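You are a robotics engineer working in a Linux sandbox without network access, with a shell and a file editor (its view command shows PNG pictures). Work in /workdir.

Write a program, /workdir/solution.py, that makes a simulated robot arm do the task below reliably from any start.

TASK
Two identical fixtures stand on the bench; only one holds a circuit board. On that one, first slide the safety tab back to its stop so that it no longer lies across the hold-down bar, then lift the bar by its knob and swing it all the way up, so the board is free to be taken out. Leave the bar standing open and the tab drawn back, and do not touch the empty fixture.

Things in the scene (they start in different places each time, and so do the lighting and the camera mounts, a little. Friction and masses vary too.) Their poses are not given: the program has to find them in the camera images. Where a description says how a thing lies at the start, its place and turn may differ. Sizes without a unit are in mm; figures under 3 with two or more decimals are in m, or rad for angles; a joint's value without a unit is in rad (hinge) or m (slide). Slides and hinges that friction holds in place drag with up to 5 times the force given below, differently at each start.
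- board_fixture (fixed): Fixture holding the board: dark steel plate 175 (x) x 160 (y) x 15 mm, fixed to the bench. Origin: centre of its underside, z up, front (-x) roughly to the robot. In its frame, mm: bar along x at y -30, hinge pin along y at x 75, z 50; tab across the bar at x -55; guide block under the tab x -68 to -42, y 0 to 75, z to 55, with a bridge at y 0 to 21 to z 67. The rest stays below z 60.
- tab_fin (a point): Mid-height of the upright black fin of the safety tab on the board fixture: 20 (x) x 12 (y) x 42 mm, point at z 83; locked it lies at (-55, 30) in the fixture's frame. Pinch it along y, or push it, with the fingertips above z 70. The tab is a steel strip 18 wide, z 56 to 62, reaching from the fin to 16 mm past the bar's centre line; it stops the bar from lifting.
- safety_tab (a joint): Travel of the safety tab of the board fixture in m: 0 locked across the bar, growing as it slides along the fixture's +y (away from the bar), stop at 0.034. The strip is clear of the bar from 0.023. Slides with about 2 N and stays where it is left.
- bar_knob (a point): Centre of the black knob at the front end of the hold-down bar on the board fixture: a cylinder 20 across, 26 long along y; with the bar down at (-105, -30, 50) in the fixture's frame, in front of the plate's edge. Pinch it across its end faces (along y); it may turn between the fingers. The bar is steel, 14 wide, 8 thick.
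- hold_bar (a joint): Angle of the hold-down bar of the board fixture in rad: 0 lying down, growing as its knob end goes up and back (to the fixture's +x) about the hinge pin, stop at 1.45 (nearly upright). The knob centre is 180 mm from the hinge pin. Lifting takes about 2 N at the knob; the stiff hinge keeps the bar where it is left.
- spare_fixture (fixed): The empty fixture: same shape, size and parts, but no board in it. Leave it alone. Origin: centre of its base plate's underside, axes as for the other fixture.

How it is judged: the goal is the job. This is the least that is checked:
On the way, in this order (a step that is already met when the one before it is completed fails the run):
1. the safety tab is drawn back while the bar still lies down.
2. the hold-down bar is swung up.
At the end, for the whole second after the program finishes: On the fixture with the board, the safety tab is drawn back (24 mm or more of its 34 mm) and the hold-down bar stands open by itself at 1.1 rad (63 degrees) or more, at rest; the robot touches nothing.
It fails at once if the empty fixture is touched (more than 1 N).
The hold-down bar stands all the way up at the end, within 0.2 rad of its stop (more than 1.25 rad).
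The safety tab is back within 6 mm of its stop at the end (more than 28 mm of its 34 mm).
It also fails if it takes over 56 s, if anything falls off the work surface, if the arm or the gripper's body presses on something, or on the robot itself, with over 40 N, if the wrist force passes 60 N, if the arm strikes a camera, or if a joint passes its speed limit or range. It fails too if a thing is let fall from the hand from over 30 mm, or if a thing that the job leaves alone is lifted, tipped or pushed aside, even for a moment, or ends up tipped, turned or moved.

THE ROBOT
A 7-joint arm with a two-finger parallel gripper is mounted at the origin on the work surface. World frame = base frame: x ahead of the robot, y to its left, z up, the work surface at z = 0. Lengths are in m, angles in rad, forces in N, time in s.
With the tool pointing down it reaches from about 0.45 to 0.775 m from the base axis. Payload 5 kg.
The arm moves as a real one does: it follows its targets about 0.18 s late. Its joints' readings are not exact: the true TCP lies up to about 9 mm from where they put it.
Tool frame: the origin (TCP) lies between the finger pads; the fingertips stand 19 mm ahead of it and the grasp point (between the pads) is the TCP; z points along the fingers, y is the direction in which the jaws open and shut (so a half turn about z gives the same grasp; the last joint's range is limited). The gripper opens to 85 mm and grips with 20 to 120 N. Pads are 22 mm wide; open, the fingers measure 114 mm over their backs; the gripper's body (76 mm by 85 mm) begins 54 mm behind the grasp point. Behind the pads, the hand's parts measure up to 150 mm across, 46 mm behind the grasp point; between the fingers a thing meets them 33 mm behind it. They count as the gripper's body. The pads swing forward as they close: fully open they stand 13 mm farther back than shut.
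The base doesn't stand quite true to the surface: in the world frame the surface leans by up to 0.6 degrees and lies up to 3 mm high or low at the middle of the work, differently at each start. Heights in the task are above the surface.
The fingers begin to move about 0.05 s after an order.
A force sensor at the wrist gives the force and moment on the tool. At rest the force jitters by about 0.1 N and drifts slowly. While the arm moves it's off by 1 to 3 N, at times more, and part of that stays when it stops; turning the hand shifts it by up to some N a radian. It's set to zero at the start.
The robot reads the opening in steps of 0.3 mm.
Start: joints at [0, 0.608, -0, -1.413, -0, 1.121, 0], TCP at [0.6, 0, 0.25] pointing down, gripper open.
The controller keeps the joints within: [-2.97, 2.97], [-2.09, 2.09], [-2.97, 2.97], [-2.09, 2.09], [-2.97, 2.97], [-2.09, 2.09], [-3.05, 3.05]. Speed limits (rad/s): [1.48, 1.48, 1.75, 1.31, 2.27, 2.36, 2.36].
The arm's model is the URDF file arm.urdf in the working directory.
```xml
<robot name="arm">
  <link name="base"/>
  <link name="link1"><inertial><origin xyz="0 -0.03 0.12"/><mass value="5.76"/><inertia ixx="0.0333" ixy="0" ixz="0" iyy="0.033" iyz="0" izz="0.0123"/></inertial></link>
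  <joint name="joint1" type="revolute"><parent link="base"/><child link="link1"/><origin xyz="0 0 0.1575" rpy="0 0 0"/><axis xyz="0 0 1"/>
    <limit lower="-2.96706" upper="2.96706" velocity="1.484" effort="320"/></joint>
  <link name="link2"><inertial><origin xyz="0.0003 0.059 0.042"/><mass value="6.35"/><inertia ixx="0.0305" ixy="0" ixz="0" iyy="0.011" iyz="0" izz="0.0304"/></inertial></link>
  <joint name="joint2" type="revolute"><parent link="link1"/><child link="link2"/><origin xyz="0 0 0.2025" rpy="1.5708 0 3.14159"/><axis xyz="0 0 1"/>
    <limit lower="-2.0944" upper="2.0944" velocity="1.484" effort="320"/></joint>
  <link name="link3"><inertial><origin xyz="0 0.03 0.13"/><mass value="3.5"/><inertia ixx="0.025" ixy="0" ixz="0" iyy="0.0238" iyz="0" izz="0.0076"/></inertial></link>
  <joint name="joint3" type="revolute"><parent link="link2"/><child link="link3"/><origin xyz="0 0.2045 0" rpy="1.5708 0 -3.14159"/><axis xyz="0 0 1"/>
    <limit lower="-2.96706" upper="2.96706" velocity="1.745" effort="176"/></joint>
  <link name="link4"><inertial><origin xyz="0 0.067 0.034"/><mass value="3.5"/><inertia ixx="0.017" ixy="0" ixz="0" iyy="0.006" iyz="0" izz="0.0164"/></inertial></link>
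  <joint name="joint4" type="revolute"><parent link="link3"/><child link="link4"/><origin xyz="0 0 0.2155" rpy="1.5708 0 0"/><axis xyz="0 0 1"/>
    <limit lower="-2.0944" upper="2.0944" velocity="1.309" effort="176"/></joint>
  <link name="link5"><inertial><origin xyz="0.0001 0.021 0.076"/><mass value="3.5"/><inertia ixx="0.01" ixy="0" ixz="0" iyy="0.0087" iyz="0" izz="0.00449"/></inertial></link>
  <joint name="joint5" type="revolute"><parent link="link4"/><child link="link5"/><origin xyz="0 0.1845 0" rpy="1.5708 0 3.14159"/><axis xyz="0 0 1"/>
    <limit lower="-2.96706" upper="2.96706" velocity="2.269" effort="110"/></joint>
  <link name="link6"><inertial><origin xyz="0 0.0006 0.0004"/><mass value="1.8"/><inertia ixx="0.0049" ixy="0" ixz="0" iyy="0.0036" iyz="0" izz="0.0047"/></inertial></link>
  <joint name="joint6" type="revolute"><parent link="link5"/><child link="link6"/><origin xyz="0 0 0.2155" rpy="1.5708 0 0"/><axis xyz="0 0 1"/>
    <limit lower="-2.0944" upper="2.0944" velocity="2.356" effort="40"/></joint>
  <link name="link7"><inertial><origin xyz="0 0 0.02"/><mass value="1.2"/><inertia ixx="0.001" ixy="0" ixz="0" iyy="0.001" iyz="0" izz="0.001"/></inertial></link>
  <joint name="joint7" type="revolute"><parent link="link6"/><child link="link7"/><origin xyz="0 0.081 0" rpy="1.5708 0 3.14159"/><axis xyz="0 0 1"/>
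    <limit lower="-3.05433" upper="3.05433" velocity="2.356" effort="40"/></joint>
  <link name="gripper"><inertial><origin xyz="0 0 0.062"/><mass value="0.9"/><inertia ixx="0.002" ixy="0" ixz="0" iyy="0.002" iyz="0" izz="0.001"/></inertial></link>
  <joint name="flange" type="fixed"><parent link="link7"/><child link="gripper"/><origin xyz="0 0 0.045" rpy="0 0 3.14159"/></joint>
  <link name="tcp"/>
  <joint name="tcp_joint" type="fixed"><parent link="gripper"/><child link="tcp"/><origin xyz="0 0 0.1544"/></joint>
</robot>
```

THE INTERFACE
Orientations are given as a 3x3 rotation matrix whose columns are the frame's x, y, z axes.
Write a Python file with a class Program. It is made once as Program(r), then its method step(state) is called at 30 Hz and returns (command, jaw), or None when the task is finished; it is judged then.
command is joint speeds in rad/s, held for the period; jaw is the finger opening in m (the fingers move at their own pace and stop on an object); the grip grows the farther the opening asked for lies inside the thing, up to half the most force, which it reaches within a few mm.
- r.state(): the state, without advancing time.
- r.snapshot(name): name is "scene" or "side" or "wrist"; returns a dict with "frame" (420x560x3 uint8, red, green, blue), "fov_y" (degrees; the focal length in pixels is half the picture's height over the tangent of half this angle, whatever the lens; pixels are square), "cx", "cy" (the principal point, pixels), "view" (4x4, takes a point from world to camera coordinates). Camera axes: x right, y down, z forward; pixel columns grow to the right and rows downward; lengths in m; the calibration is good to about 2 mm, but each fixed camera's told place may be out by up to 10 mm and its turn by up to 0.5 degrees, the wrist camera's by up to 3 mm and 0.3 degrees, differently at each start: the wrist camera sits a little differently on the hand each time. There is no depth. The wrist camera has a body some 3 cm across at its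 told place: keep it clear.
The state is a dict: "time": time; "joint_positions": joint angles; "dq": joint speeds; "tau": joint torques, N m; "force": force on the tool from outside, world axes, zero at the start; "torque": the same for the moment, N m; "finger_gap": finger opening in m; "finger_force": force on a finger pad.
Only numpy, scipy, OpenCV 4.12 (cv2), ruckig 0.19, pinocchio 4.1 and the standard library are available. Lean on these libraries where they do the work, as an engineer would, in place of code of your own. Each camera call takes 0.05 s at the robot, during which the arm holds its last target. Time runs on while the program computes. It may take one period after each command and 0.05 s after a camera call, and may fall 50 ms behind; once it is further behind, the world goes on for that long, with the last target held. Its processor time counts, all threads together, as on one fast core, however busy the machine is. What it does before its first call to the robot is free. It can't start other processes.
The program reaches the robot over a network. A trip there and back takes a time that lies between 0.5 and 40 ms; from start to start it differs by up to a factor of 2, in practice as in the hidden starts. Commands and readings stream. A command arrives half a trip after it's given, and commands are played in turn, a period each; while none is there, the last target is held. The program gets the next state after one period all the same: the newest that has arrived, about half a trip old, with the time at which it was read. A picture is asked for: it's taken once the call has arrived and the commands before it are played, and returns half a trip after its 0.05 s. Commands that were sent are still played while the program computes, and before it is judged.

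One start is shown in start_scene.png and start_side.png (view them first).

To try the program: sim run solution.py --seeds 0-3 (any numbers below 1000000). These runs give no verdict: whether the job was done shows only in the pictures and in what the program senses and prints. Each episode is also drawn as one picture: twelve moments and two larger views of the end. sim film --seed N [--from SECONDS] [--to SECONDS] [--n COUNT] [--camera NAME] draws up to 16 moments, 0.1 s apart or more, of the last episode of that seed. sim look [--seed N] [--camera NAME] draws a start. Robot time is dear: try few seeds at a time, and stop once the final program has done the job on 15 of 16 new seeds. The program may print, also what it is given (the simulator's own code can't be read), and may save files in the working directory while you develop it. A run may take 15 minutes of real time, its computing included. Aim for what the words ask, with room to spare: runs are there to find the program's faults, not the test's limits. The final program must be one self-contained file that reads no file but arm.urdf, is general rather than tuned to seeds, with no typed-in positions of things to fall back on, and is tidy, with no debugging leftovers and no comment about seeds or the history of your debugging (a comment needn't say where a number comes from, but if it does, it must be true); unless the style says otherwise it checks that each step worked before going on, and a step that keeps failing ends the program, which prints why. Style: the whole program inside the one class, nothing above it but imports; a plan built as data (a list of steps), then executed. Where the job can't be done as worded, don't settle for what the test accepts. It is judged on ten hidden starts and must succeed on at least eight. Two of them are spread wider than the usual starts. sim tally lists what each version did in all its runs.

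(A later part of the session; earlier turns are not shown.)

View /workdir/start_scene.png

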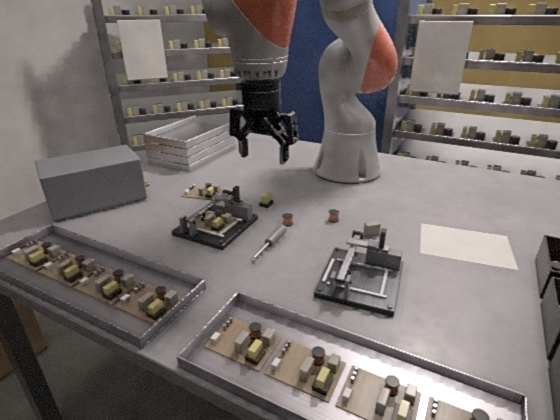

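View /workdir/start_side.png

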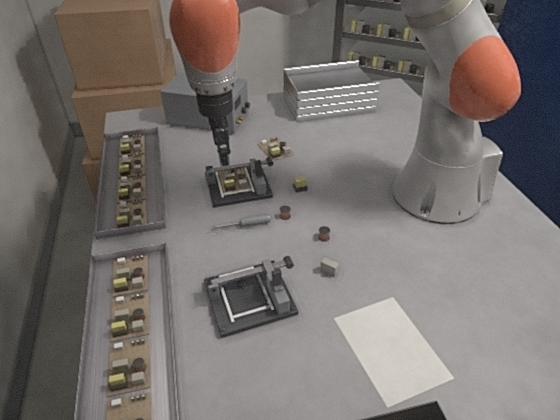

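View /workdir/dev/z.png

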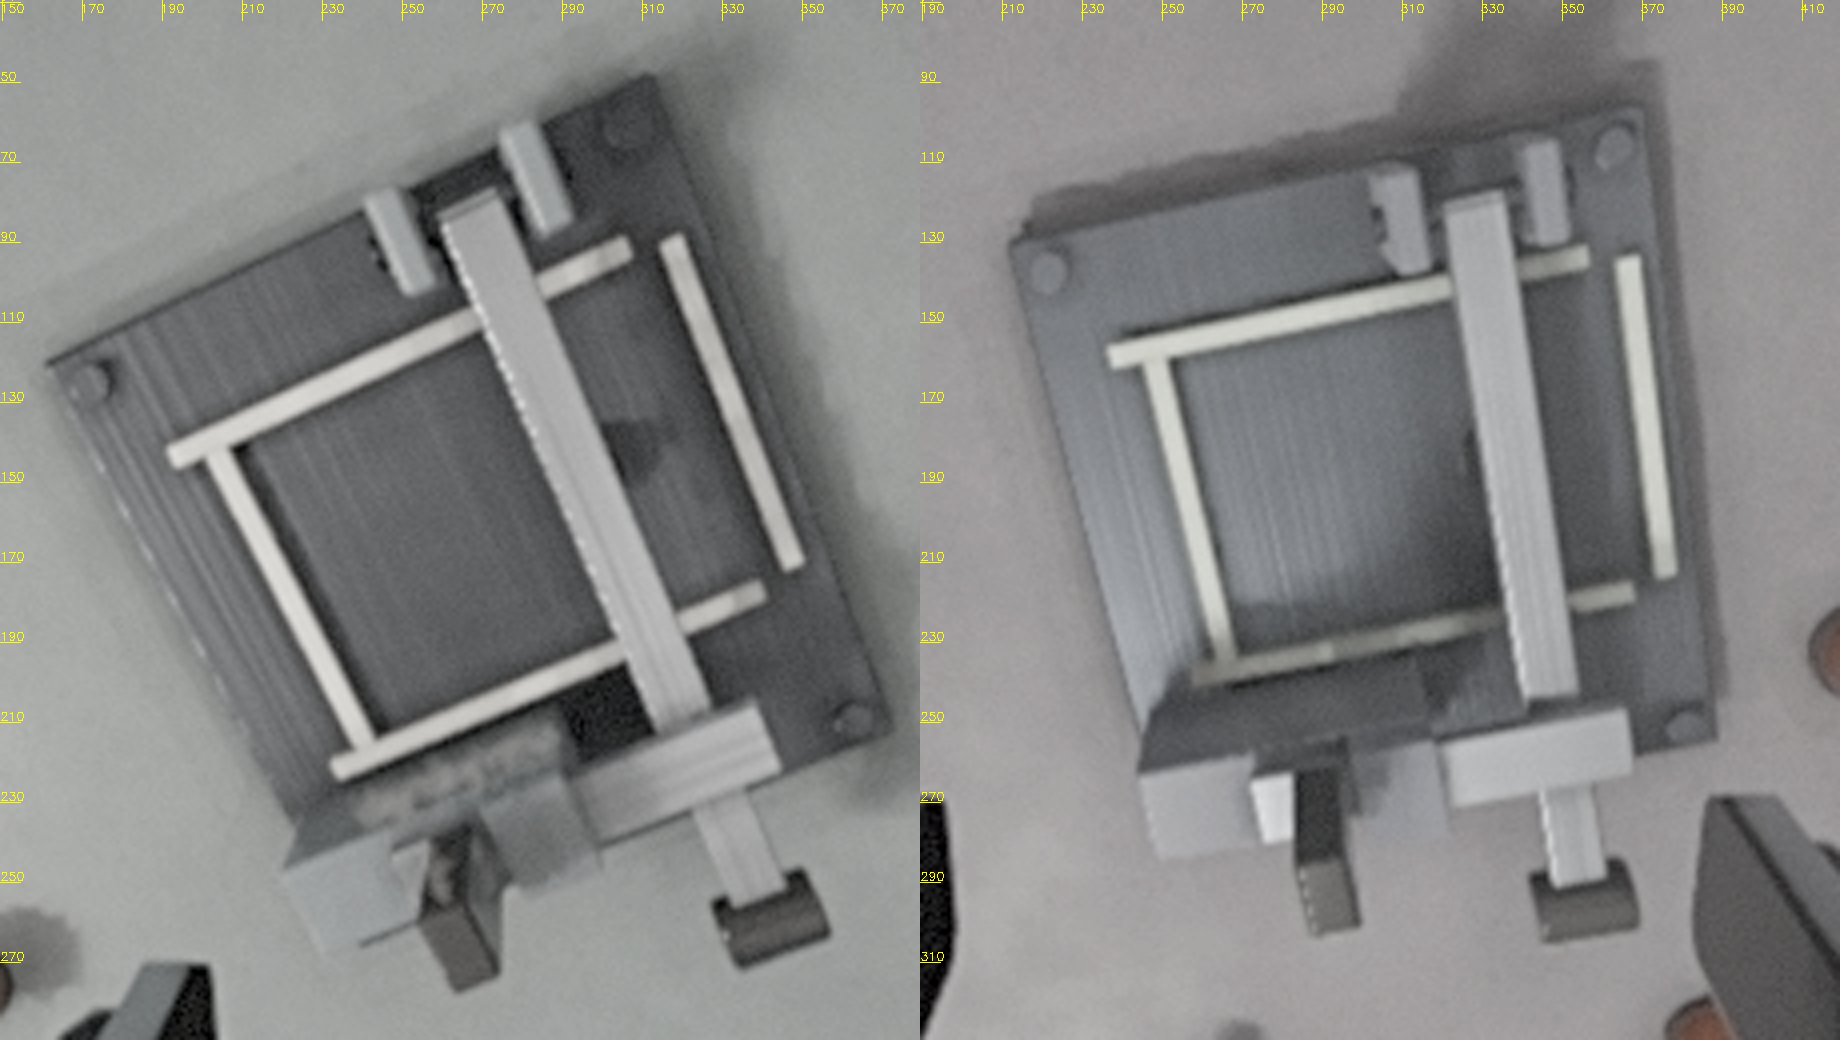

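```bash
cd /workdir; cat > dev/meas.py <<'EOF'
import pickle,cv2,numpy as np,glob
from scipy.optimize import least_squares
from scipy.spatial.transform import Rotation as R
np.set_printoptions(precision=1,suppress=True)
F=sorted(glob.glob('dev/data/c_*'))
def go(f,i,off,X,U,Q):
    p=pickle.load(open(F[f],'rb'))[i]; fl=210/np.tan(np.radians(p['fov_y'])/2); c=np.array([p['cx'],p['cy']])
    X=np.array(X)/1e3; U=(np.array(U)-1.5)/4+off; Q=(np.array(Q)-1.5)/4+off
    def T(a):
        t=np.eye(4); t[:3,:3]=R.from_euler('z',a[3]).as_matrix(); t[:3,3]=a[:3]; return p['view']@t
    def res(a):
        t=T(a); P=X@t[:3,:3].T+t[:3,3]; return (P[:,:2]/P[:,2:]*fl+c-U).ravel()
    s=least_squares(res,[.6,0,0,0]); print(s.x*1e3,s.fun)
    C=np.linalg.inv(T(s.x)); d=np.c_[(Q-c)/fl,np.ones(len(Q))]@C[:3,:3].T
    for z in (.02,.025,.03):
        print(z,((C[:3,3]+d*((z-C[2,3])/d[:,2:]))[:,:2]*1e3).T)
X=[(87.5,80,15),(87.5,-80,15),(-87.5,-80,15),(-46,-46,62),(-64,-46,62),(-65,24,104),(-65,36,104),(-45,36,104),(-45,24,104)]
go(0,5,[150,30],X,[(47,365),(652,74),(893,730),(755,701),(781,769),(499,973),(457,992),(420,905),(464,890)],
 [(165,449),(175,470),(623,236),(633,257),(205,460),(230,450),(357,748),(378,738),(329,763),(339,782),(759,580),(767,600),(659,240),(682,232),(783,572),(805,563)])
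go(1,4,[190-230,70],X,[(1008,243),(1644,106),(1718,740),(1626,708),(1635,777),(1360,928),(1310,936),(1297,866),(1345,860)],
 [(1106,347),(1111,370),(1587,244),(1590,266),(1143,364),(1168,360),(1213,660),(1237,657),(1192,667),(1196,688),(1632,581),(1635,603),(1615,258),(1639,254),(1654,579),(1677,576)])
EOF
python3 dev/meas.py
```

```text
[ 563.9 -157.3    1.6  416.1] [ 0.4  0.1  0.1  0.3  0.9  0.5 -0.3 -0.5  0.1 -0.6  1.6 -0.9 -1.  -0.5
 -1.9  1.5  0.4 -0.1]
0.02 [[ 58.   52.5  58.   52.8  51.7  51.3 -31.6 -31.3 -32.4 -38.4 -32.1 -37.9
   53.8  53.3 -32.7 -32.7]
 [ 62.1  62.3 -60.1 -60.5  54.4  47.6  53.3  46.9  61.9  61.9 -60.4 -60.4
  -67.5 -73.2 -66.7 -72.6]]
0.025 [[ 58.   52.6  58.   52.8  51.7  51.4 -30.2 -30.  -31.  -36.9 -30.8 -36.4
   53.8  53.3 -31.3 -31.3]
 [ 60.7  60.9 -59.7 -60.1  53.   46.3  51.9  45.7  60.5  60.4 -60.  -60.
  -67.  -72.5 -66.2 -72. ]]
0.03 [[ 58.   52.6  58.   52.9  51.8  51.5 -28.9 -28.6 -29.6 -35.4 -29.4 -34.9
   53.9  53.4 -29.9 -30. ]
 [ 59.2  59.4 -59.3 -59.7  51.7  45.1  50.6  44.4  59.   59.  -59.5 -59.6
  -66.5 -71.9 -65.7 -71.4]]
[532.6 147.1  -0.4 209.1] [-0.3  0.8  0.3 -0.   0.7  1.4 -0.3  0.1 -0.2 -0.7  1.   0.7 -0.   1.2
 -1.5 -1.   0.4 -2.1]
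0.02 [[ 58.6  52.7  58.6  53.2  52.5  52.2 -30.1 -30.6 -31.  -37.3 -31.1 -37.5
   53.9  53.6 -31.8 -32.2]
 [ 61.2  61.4 -60.8 -60.8  53.1  46.7  53.9  47.3  59.9  60.3 -60.6 -60.6
  -67.  -73.  -66.4 -72.5]]
0.025 [[ 59.2  53.4  59.3  53.9  53.2  52.9 -28.1 -28.6 -28.9 -35.1 -29.1 -35.4
   54.6  54.3 -29.7 -30.1]
 [ 60.4  60.6 -59.7 -59.7  52.4  46.1  53.1  46.7  59.1  59.5 -59.5 -59.5
  -65.9 -71.7 -65.3 -71.3]]
0.03 [[ 59.9  54.2  59.9  54.7  54.   53.7 -26.1 -26.6 -26.9 -33.  -27.  -33.2
   55.3  55.  -27.7 -28.1]
 [ 59.5  59.7 -58.6 -58.6  51.7  45.5  52.4  46.   58.3  58.6 -58.5 -58.5
  -64.7 -70.5 -64.1 -70. ]]
```

```bash
cd /workdir; for s in 2 3 4 5 6 7 8 9 10 11 12 13; do f=$(sim look --seed $s --camera wrist | awk '{print $2}'); cp $f dev/data/look_$s.png; done; python3 -c "
import cv2,numpy as np
I=[cv2.imread('dev/data/look_%d.png'%s) for s in range(2,14)]
cv2.imwrite('dev/m.png',np.vstack([np.hstack(I[i:i+3]) for i in range(0,12,3)]))"; sim tally
```

View /workdir/dev/m.png

```text
version 1, dev/collect.py: 2 runs, on seeds 0-1; peak wrist force 2 N, highest fall 0 mm, largest shift of a thing to be left alone 0 mm
The program as it stands hasn't run.
```

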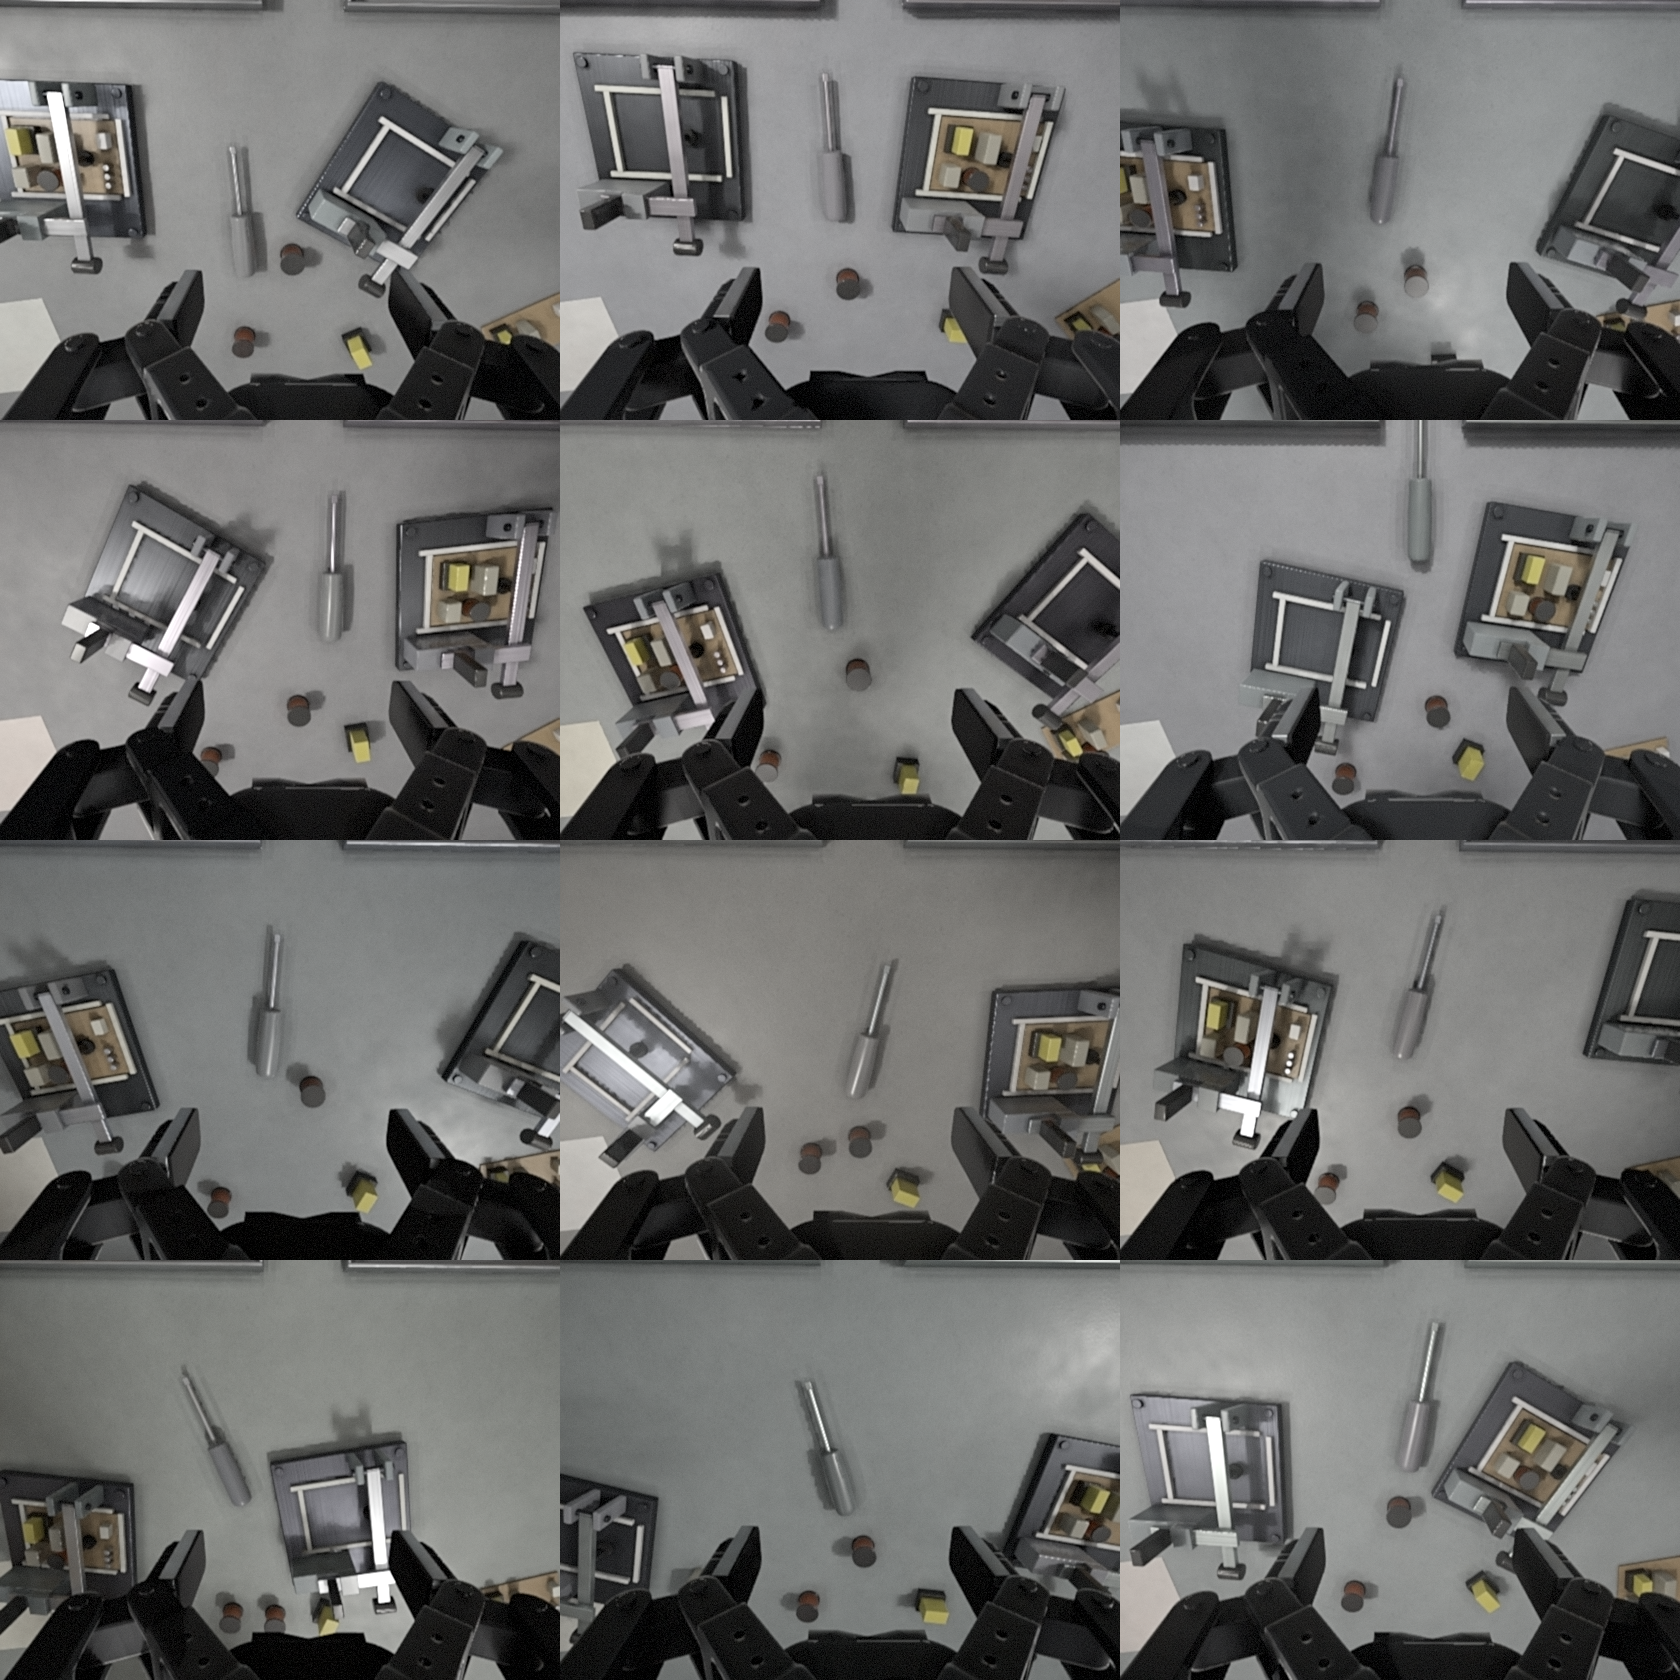

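```bash
cd /workdir; cat > dev/vis.py <<'EOF'
import itertools, cv2, numpy as np, pinocchio as pin
from scipy.ndimage import map_coordinates
class V:
    HINGE=np.array([.075,-.03,.05]); BAR=.18
    FIXED={'plate':((-87.5,-80,0),(87.5,80,15)),
      'rb':((52.5,-60.5,15),(58.5,60.5,22)),'rf':((-37.5,-60.5,15),(-31.5,60.5,22)),
      'rl':((-32,47,15),(53,53,22)),'rr':((-32,-73,15),(53,-67,22)),
      'guide':((-68,0,15),(-42,75,55)),'bridge':((-68,0,55),(-42,21,67)),
      'c1':((64,-17,15),(86,-11,58)),'c2':((64,-49,15),(86,-43,58))}
    TAB={'strip':((-64,-46,56),(-46,45,62)),'fin':((-65,24,62),(-45,36,104))}
    BARB={'bar':((-100,-37,46),(80,-23,54))}
    k1=0
    def boxes(s,eye,tab=0,ang=0):
        out={}
        for g,T in ((s.FIXED,pin.SE3.Identity()),(s.TAB,pin.SE3(np.eye(3),np.array([0,tab,0.]))),(s.BARB,None)):
            if T is None:
                R=pin.rpy.rpyToMatrix(0,ang,0); T=pin.SE3(R,s.HINGE-R@s.HINGE)
            for n,(lo,hi) in g.items():
                lo,hi=np.array(lo)/1e3,np.array(hi)/1e3
                out[n]=(T.rotation,T.act((lo+hi)/2),(hi-lo)/2)
        k=s.HINGE+s.BAR*np.array([-np.cos(ang),0,np.sin(ang)]); d=eye-k
        out['knob']=(pin.rpy.rpyToMatrix(0,np.arctan2(d[0],d[2]),0),k,np.array([.01,.013,.0002]))
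        return out
    def edges(s,eye,tab=0,ang=0,step=.004):
        B=s.boxes(eye,tab,ang); P=[];D=[];N=[];S=[]
        for n,(R,c,h) in B.items():
            e=R.T@(eye-c)
            for a in range(3):
                b,d=(a+1)%3,(a+2)%3
                for sb,sd in itertools.product((-1,1),repeat=2):
                    fb,fd=sb*e[b]>h[b],sd*e[d]>h[d]
                    m=int(2*h[a]/step)
                    if not (fb or fd) or m<1: continue
                    p=np.zeros((m,3)); p[:,a]=((np.arange(m)+.5)/m*2-1)*h[a]; p[:,b]=sb*h[b]; p[:,d]=sd*h[d]
                    P.append(p@R.T+c); D.append(np.tile(R[:,a],(m,1))); N+=[n]*m; S+=[fb!=fd]*m
        P=np.vstack(P);D=np.vstack(D);N=np.array(N);S=np.array(S); vis=S.copy()
        for n,(R,c,h) in B.items():
            o=(P-c)@R; d=(eye-P)@R; d[np.abs(d)<1e-9]=1e-9
            t0,t1=(-h-o)/d,(h-o)/d
            lo=np.minimum(t0,t1).max(1); hi=np.maximum(t0,t1).min(1)
            vis&=~((hi>np.maximum(lo,0)+1e-3)&(N!=n))
        return P[vis],D[vis],N[vis]
    def prep(s,p):
        g=np.log(cv2.cvtColor(p['frame'],cv2.COLOR_RGB2GRAY).astype(np.float32)+20)
        g=cv2.GaussianBlur(g,(0,0),.8)
        free=np.ones(g.shape,np.uint8); free[255:,:225]=0; free[255:,365:]=0; free[355:]=0
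        return dict(p,g=g,gx=cv2.Sobel(g,-1,1,0,scale=1/8),gy=cv2.Sobel(g,-1,0,1,scale=1/8),free=free,
           f=210/np.tan(np.radians(p['fov_y'])/2),c=np.array([p['cx'],p['cy']]),V=pin.SE3(np.array(p['view'])))
    def proj(s,v,T,P):
        M=v['V']*T; Q=P@M.rotation.T+M.translation; x=Q[...,:2]/Q[...,2:]
        return x*(1+s.k1*(x*x).sum(-1,keepdims=True))*v['f']+v['c']
    def samp(s,im,u):
        u=u.astype(np.float32); sh=u.shape[:-1]
        return cv2.remap(im,u.reshape(sh[0],-1,2),None,cv2.INTER_LINEAR).reshape(sh+im.shape[2:])
    def search(s,v,n=5):
        res=.002; xs=np.arange(.25,.97,res); ys=np.arange(-.58,.58,res); m=65
        X,Y=np.meshgrid(xs,ys,indexing='ij'); pts=[]; maps={}
        for name,(lo,hi) in {**s.FIXED,**s.TAB,**s.BARB}.items():
            if name not in('plate','rb','rf','rl','rr','bar'): continue
            z=hi[2]/1e3
            if z not in maps:
                u=s.proj(v,pin.SE3.Identity(),np.dstack([X,Y,np.full_like(X,z)]))
                g=s.samp(v['g'],u); ok=cv2.erode(s.samp(v['free'],u),np.ones((5,5)))
                G=cv2.Sobel(g,-1,0,1,scale=1/8)+1j*cv2.Sobel(g,-1,1,0,scale=1/8)
                c=ok*G*G/(np.abs(G)**2+.03**2)
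                maps[z]=cv2.GaussianBlur(np.dstack([c.real,c.imag]).astype(np.float32),(0,0),.8)
            for a in (0,1):
                for t in np.arange(lo[a]+8,hi[a]-4,12):
                    for w in (lo[1-a],hi[1-a]): pts.append((z,(t,w) if a==0 else (w,t),-1 if a==0 else 1))
        H,W=len(xs)-2*m,len(ys)-2*m; best=np.full((H,W),-9.,np.float32); by=np.zeros((H,W),np.float32)
        for yaw in np.radians(np.arange(-81,82,3)):
            R=pin.rpy.rpyToMatrix(0,0,yaw)[:2,:2]; w=np.float32([np.cos(2*yaw),np.sin(2*yaw)])
            A={z:c[...,0]*w[0]+c[...,1]*w[1] for z,c in maps.items()}; sc=np.zeros((H,W),np.float32)
            for z,p,sg in pts:
                i,j=np.rint(R@p/1e3/res).astype(int)+m
                (np.add if sg>0 else np.subtract)(sc,A[z][i:i+H,j:j+W],out=sc)
            by[sc>best]=yaw; np.maximum(best,sc,out=best)
        out=[]
        for _ in range(n):
            i,j=np.unravel_index(best.argmax(),best.shape)
            out.append((best[i,j]/len(pts),pin.SE3(pin.rpy.rpyToMatrix(0,0,float(by[i,j])),np.array([xs[i+m],ys[j+m],0]))))
            cv2.circle(best,(int(j),int(i)),10,-9,-1)
        return out
    def match(s,v,T,reach,tab=0,ang=0,step=.004):
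        P,D,N=s.edges((v['V']*T).inverse().translation,tab,ang,step)
        u=s.proj(v,T,P); ok=s.samp(v['free'],u)>0; P,D,N,u=P[ok],D[ok],N[ok],u[ok]
        t=s.proj(v,T,P+1e-3*D)-u; n=np.c_[-t[:,1],t[:,0]]/np.linalg.norm(t,axis=1)[:,None]
        k=np.arange(-reach,reach+.01,.25); U=u[:,None]+k[None,:,None]*n[:,None]
        gx,gy=s.samp(v['gx'],U),s.samp(v['gy'],U)
        al=np.abs(gx*n[:,:1]+gy*n[:,1:]); ac=np.abs(gx*n[:,1:]-gy*n[:,:1])
        pk=np.zeros(al.shape,bool); pk[:,1:-1]=(al[:,1:-1]>=al[:,:-2])&(al[:,1:-1]>al[:,2:])
        w=pk*(al>.015)*(al>2*ac)*al/(al+.04)*np.exp(-(k/reach)**2*1.5)
        j=w.argmax(1); ok=w.max(1)>0
        return P,n,u+k[j][:,None]*n,ok,N,k[j]
    def fit(s,views,T,tab=0,ang=0,reaches=(5,4,3,2,2)):
        for reach in reaches:
            M=[s.match(v,T,reach,tab,ang) for v in views]
            for it in range(3):
                def res(T): return np.concatenate([(((s.proj(v,T,m[0])-m[2])*m[1]).sum(1))[m[3]] for v,m in zip(views,M)])
                r=res(T); J=np.stack([(res(T*pin.exp6(1e-5*e))-r)/1e-5 for e in np.eye(6)],1)
                w=1/(1+(r/(reach/4))**2)
                pr=np.r_[T.translation[2]/.006,pin.rpy.matrixToRpy(T.rotation)[:2]/.01]*4
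                Jp=np.eye(6)[2:5]/np.array([.006,.01,.01])[:,None]*4
                T=T*pin.exp6(-np.linalg.solve(J.T@(J*w[:,None])+Jp.T@Jp+np.eye(6),J.T@(w*r)+Jp.T@pr))
        r=res(T); return T,(np.abs(r)<1).sum()/sum(len(m[0]) for m in M),sum(len(m[0]) for m in M)
    def draw(s,v,T,tab=0,ang=0,k=4,size=240):
        P,D,N=s.edges((v['V']*T).inverse().translation,tab,ang,.003); u=s.proj(v,T,P)
        c=((u.min(0)+u.max(0))/2).round(); o=c-size/2
        im=cv2.warpAffine(v['frame'][...,::-1],np.float32([[k,0,-o[0]*k],[0,k,-o[1]*k]]),(size*k,size*k),flags=cv2.INTER_CUBIC)
        for p in (u-o)*k: cv2.circle(im,(int(round(p[0])),int(round(p[1]))),1,(0,0,255),-1)
        return im
EOF
cat > dev/t1.py <<'EOF'
import sys,pickle,glob,time; sys.path.insert(0,'dev')
from vis import *
np.set_printoptions(precision=1,suppress=True)
s=V(); D=[pickle.load(open(f,'rb')) for f in sorted(glob.glob('dev/data/c_*'))]
L=[p for d in D for p in d[2:]]+[dict(D[0][2],frame=cv2.imread('dev/data/look_%d.png'%i)[...,::-1].copy()) for i in range(2,14)]
ims=[];keep=[]
for i,p in enumerate(L):
    v=s.prep(p); t=time.time(); C=s.search(v,8); print('img',i,'t',round(time.time()-t,2)); seen=[]
    for sc,T in C:
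        t=time.time(); T2,q,n=s.fit([v],T)
        if any(np.linalg.norm(T2.translation-a)<.1 for a in seen) and q<.5: continue
        seen.append(T2.translation)
        print('  %.2f q %.2f n %d'%(sc,q,n),T2.translation*1e3,np.degrees(pin.rpy.matrixToRpy(T2.rotation)),round(time.time()-t,2))
        if q>.5: keep.append((p,T2.homogeneous))
        if q>.5 and i in(2,3,6,7) and n>300: ims.append(s.draw(v,T2))
pickle.dump(keep,open('dev/keep.pkl','wb'))
cv2.imwrite('dev/o.png',np.vstack([np.hstack(ims[:2]),np.hstack(ims[2:4])]))
EOF
OMP_NUM_THREADS=1 python3 dev/t1.py
```

View /workdir/dev/o.png

```text
img 0 t 0.98
  0.63 q 0.66 n 479 [ 564.2 -155.2    1.9] [ 0.2 -0.  23.3] 0.06
  0.28 q 0.69 n 287 [509.6 218.1   1.5] [-0.  -0.  -7.9] 0.05
img 1 t 0.74
  0.67 q 0.69 n 646 [ 564.8 -154.6    2.9] [ 0.1 -0.1 23.4] 0.06
  0.47 q 0.57 n 566 [510.3 217.3   2.5] [ 0.   0.  -7.2] 0.06
img 2 t 0.72
  0.52 q 0.70 n 563 [509.8 216.4   3.7] [ 0.1 -0.1 -8.1] 0.06
img 3 t 0.58
  0.63 q 0.66 n 638 [ 563.7 -157.     3.1] [ 0.   0.  24.2] 0.05
img 4 t 0.63
  0.48 q 0.67 n 387 [532.8 146.3  -1.6] [-0.1  0.  12.4] 0.05
  0.31 q 0.68 n 253 [ 574.  -289.     0.1] [ 0.  -0.  12.5] 0.04
img 5 t 0.65
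  0.59 q 0.57 n 631 [ 572.7 -289.4   -1.2] [ 0.  -0.  12.7] 0.05
  0.57 q 0.62 n 637 [533.9 147.7  -1.4] [ 0.  0. 12.] 0.05
img 6 t 0.61
  0.54 q 0.61 n 638 [532.5 146.7  -1.2] [ 0.1  0.1 11.9] 0.05
img 7 t 0.65
  0.54 q 0.65 n 609 [ 572.6 -289.7    1.9] [ 0.1  0.  12.7] 0.05
  0.23 q 0.61 n 163 [535.6 144.7  -0.2] [ 0.   0.  10.8] 0.05
img 8 t 0.63
  0.61 q 0.73 n 572 [ 584.6 -126.3    0.8] [  0.   -0.1 -29.9] 0.05
  0.48 q 0.62 n 502 [612.5 248.8   1.3] [ 0.   0.  -1.2] 0.05
img 9 t 0.65
  0.65 q 0.65 n 613 [635.3 197.8   1.4] [ 0.  -0.2 -2.3] 0.06
  0.63 q 0.66 n 614 [ 611.7 -144.6    0.6] [ 0.1 -0.2 -4.5] 0.05
img 10 t 0.63
  0.36 q 0.70 n 330 [569.4 290.2  -1.4] [ 0.  -0.  -4.5] 0.05
  0.35 q 0.65 n 285 [ 558.7 -267.6    1.3] [ -0.    0.  -17.4] 0.04
img 11 t 0.64
  0.64 q 0.63 n 574 [ 599.3 -213.    -3.2] [ 0.1 -0.1  5.8] 0.05
  0.51 q 0.62 n 589 [599.6 135.3  -2.8] [  0.   0. -30.] 0.05
img 12 t 0.62
  0.39 q 0.68 n 330 [ 570.2 -270.5    1.3] [  0.1  -0.1 -35.5] 0.05
  0.37 q 0.47 n 339 [524.5 202.    1.7] [-0.  -0.1 13.8] 0.05
  0.24 q 0.50 n 336 [524.1 185.    1. ] [ 0.  -0.  13.5] 0.04
img 13 t 0.56
  0.61 q 0.69 n 600 [ 600.7 -153.6    2.2] [ 0.2 -0.1 -9.2] 0.05
  0.53 q 0.72 n 449 [536.1  98.6   3.4] [  0.2  -0.1 -12.7] 0.04
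img 14 t 0.56
  0.46 q 0.68 n 394 [549.2 256.8  -2.7] [-0.1  0.  10.7] 0.04
  0.29 q 0.60 n 270 [ 570.3 -303.     0.5] [  0.   -0.  -21.1] 0.04
  0.22 q 0.12 n 629 [ 632.3 -154.2    0.1] [  0.   -0.  -20.8] 0.05
img 15 t 0.57
  0.36 q 0.60 n 328 [532.6 251.1  -0.4] [-0.   0.1 43.3] 0.04
  0.34 q 0.53 n 304 [ 542.3 -252.7   -1.2] [0.  0.  1.2] 0.04
img 16 t 0.56
  0.51 q 0.56 n 510 [572.1 182.3   0.9] [  0.1  -0.  -16.1] 0.03
  0.33 q 0.73 n 260 [ 627.2 -307.2   -0.4] [ 0.  -0.1 -5.4] 0.03
  0.23 q 0.12 n 641 [ 675.5 -148.5    0.4] [-0.   0.  -5.6] 0.04
img 17 t 0.5
  0.45 q 0.59 n 483 [491.7 -76.5  -2.8] [-0.1 -0.   9.3] 0.04
  0.17 q 0.15 n 648 [624.9 -51.4   1.6] [-0.1  0.  10.2] 0.05
img 18 t 0.58
  0.19 q 0.69 n 115 [ 498.2 -304.    -1.2] [ -0.    0.  -12.3] 0.04
  0.17 q 0.08 n 502 [ 565.9 -155.7   -0.2] [  0.   -0.  -12.7] 0.05
img 19 t 0.57
  0.55 q 0.69 n 514 [ 564.7 -144.8    1.4] [ -0.   -0.1 -27.9] 0.05
  0.51 q 0.72 n 438 [553.1 227.2  -1.1] [-0.1 -0.1 -4. ] 0.04
```

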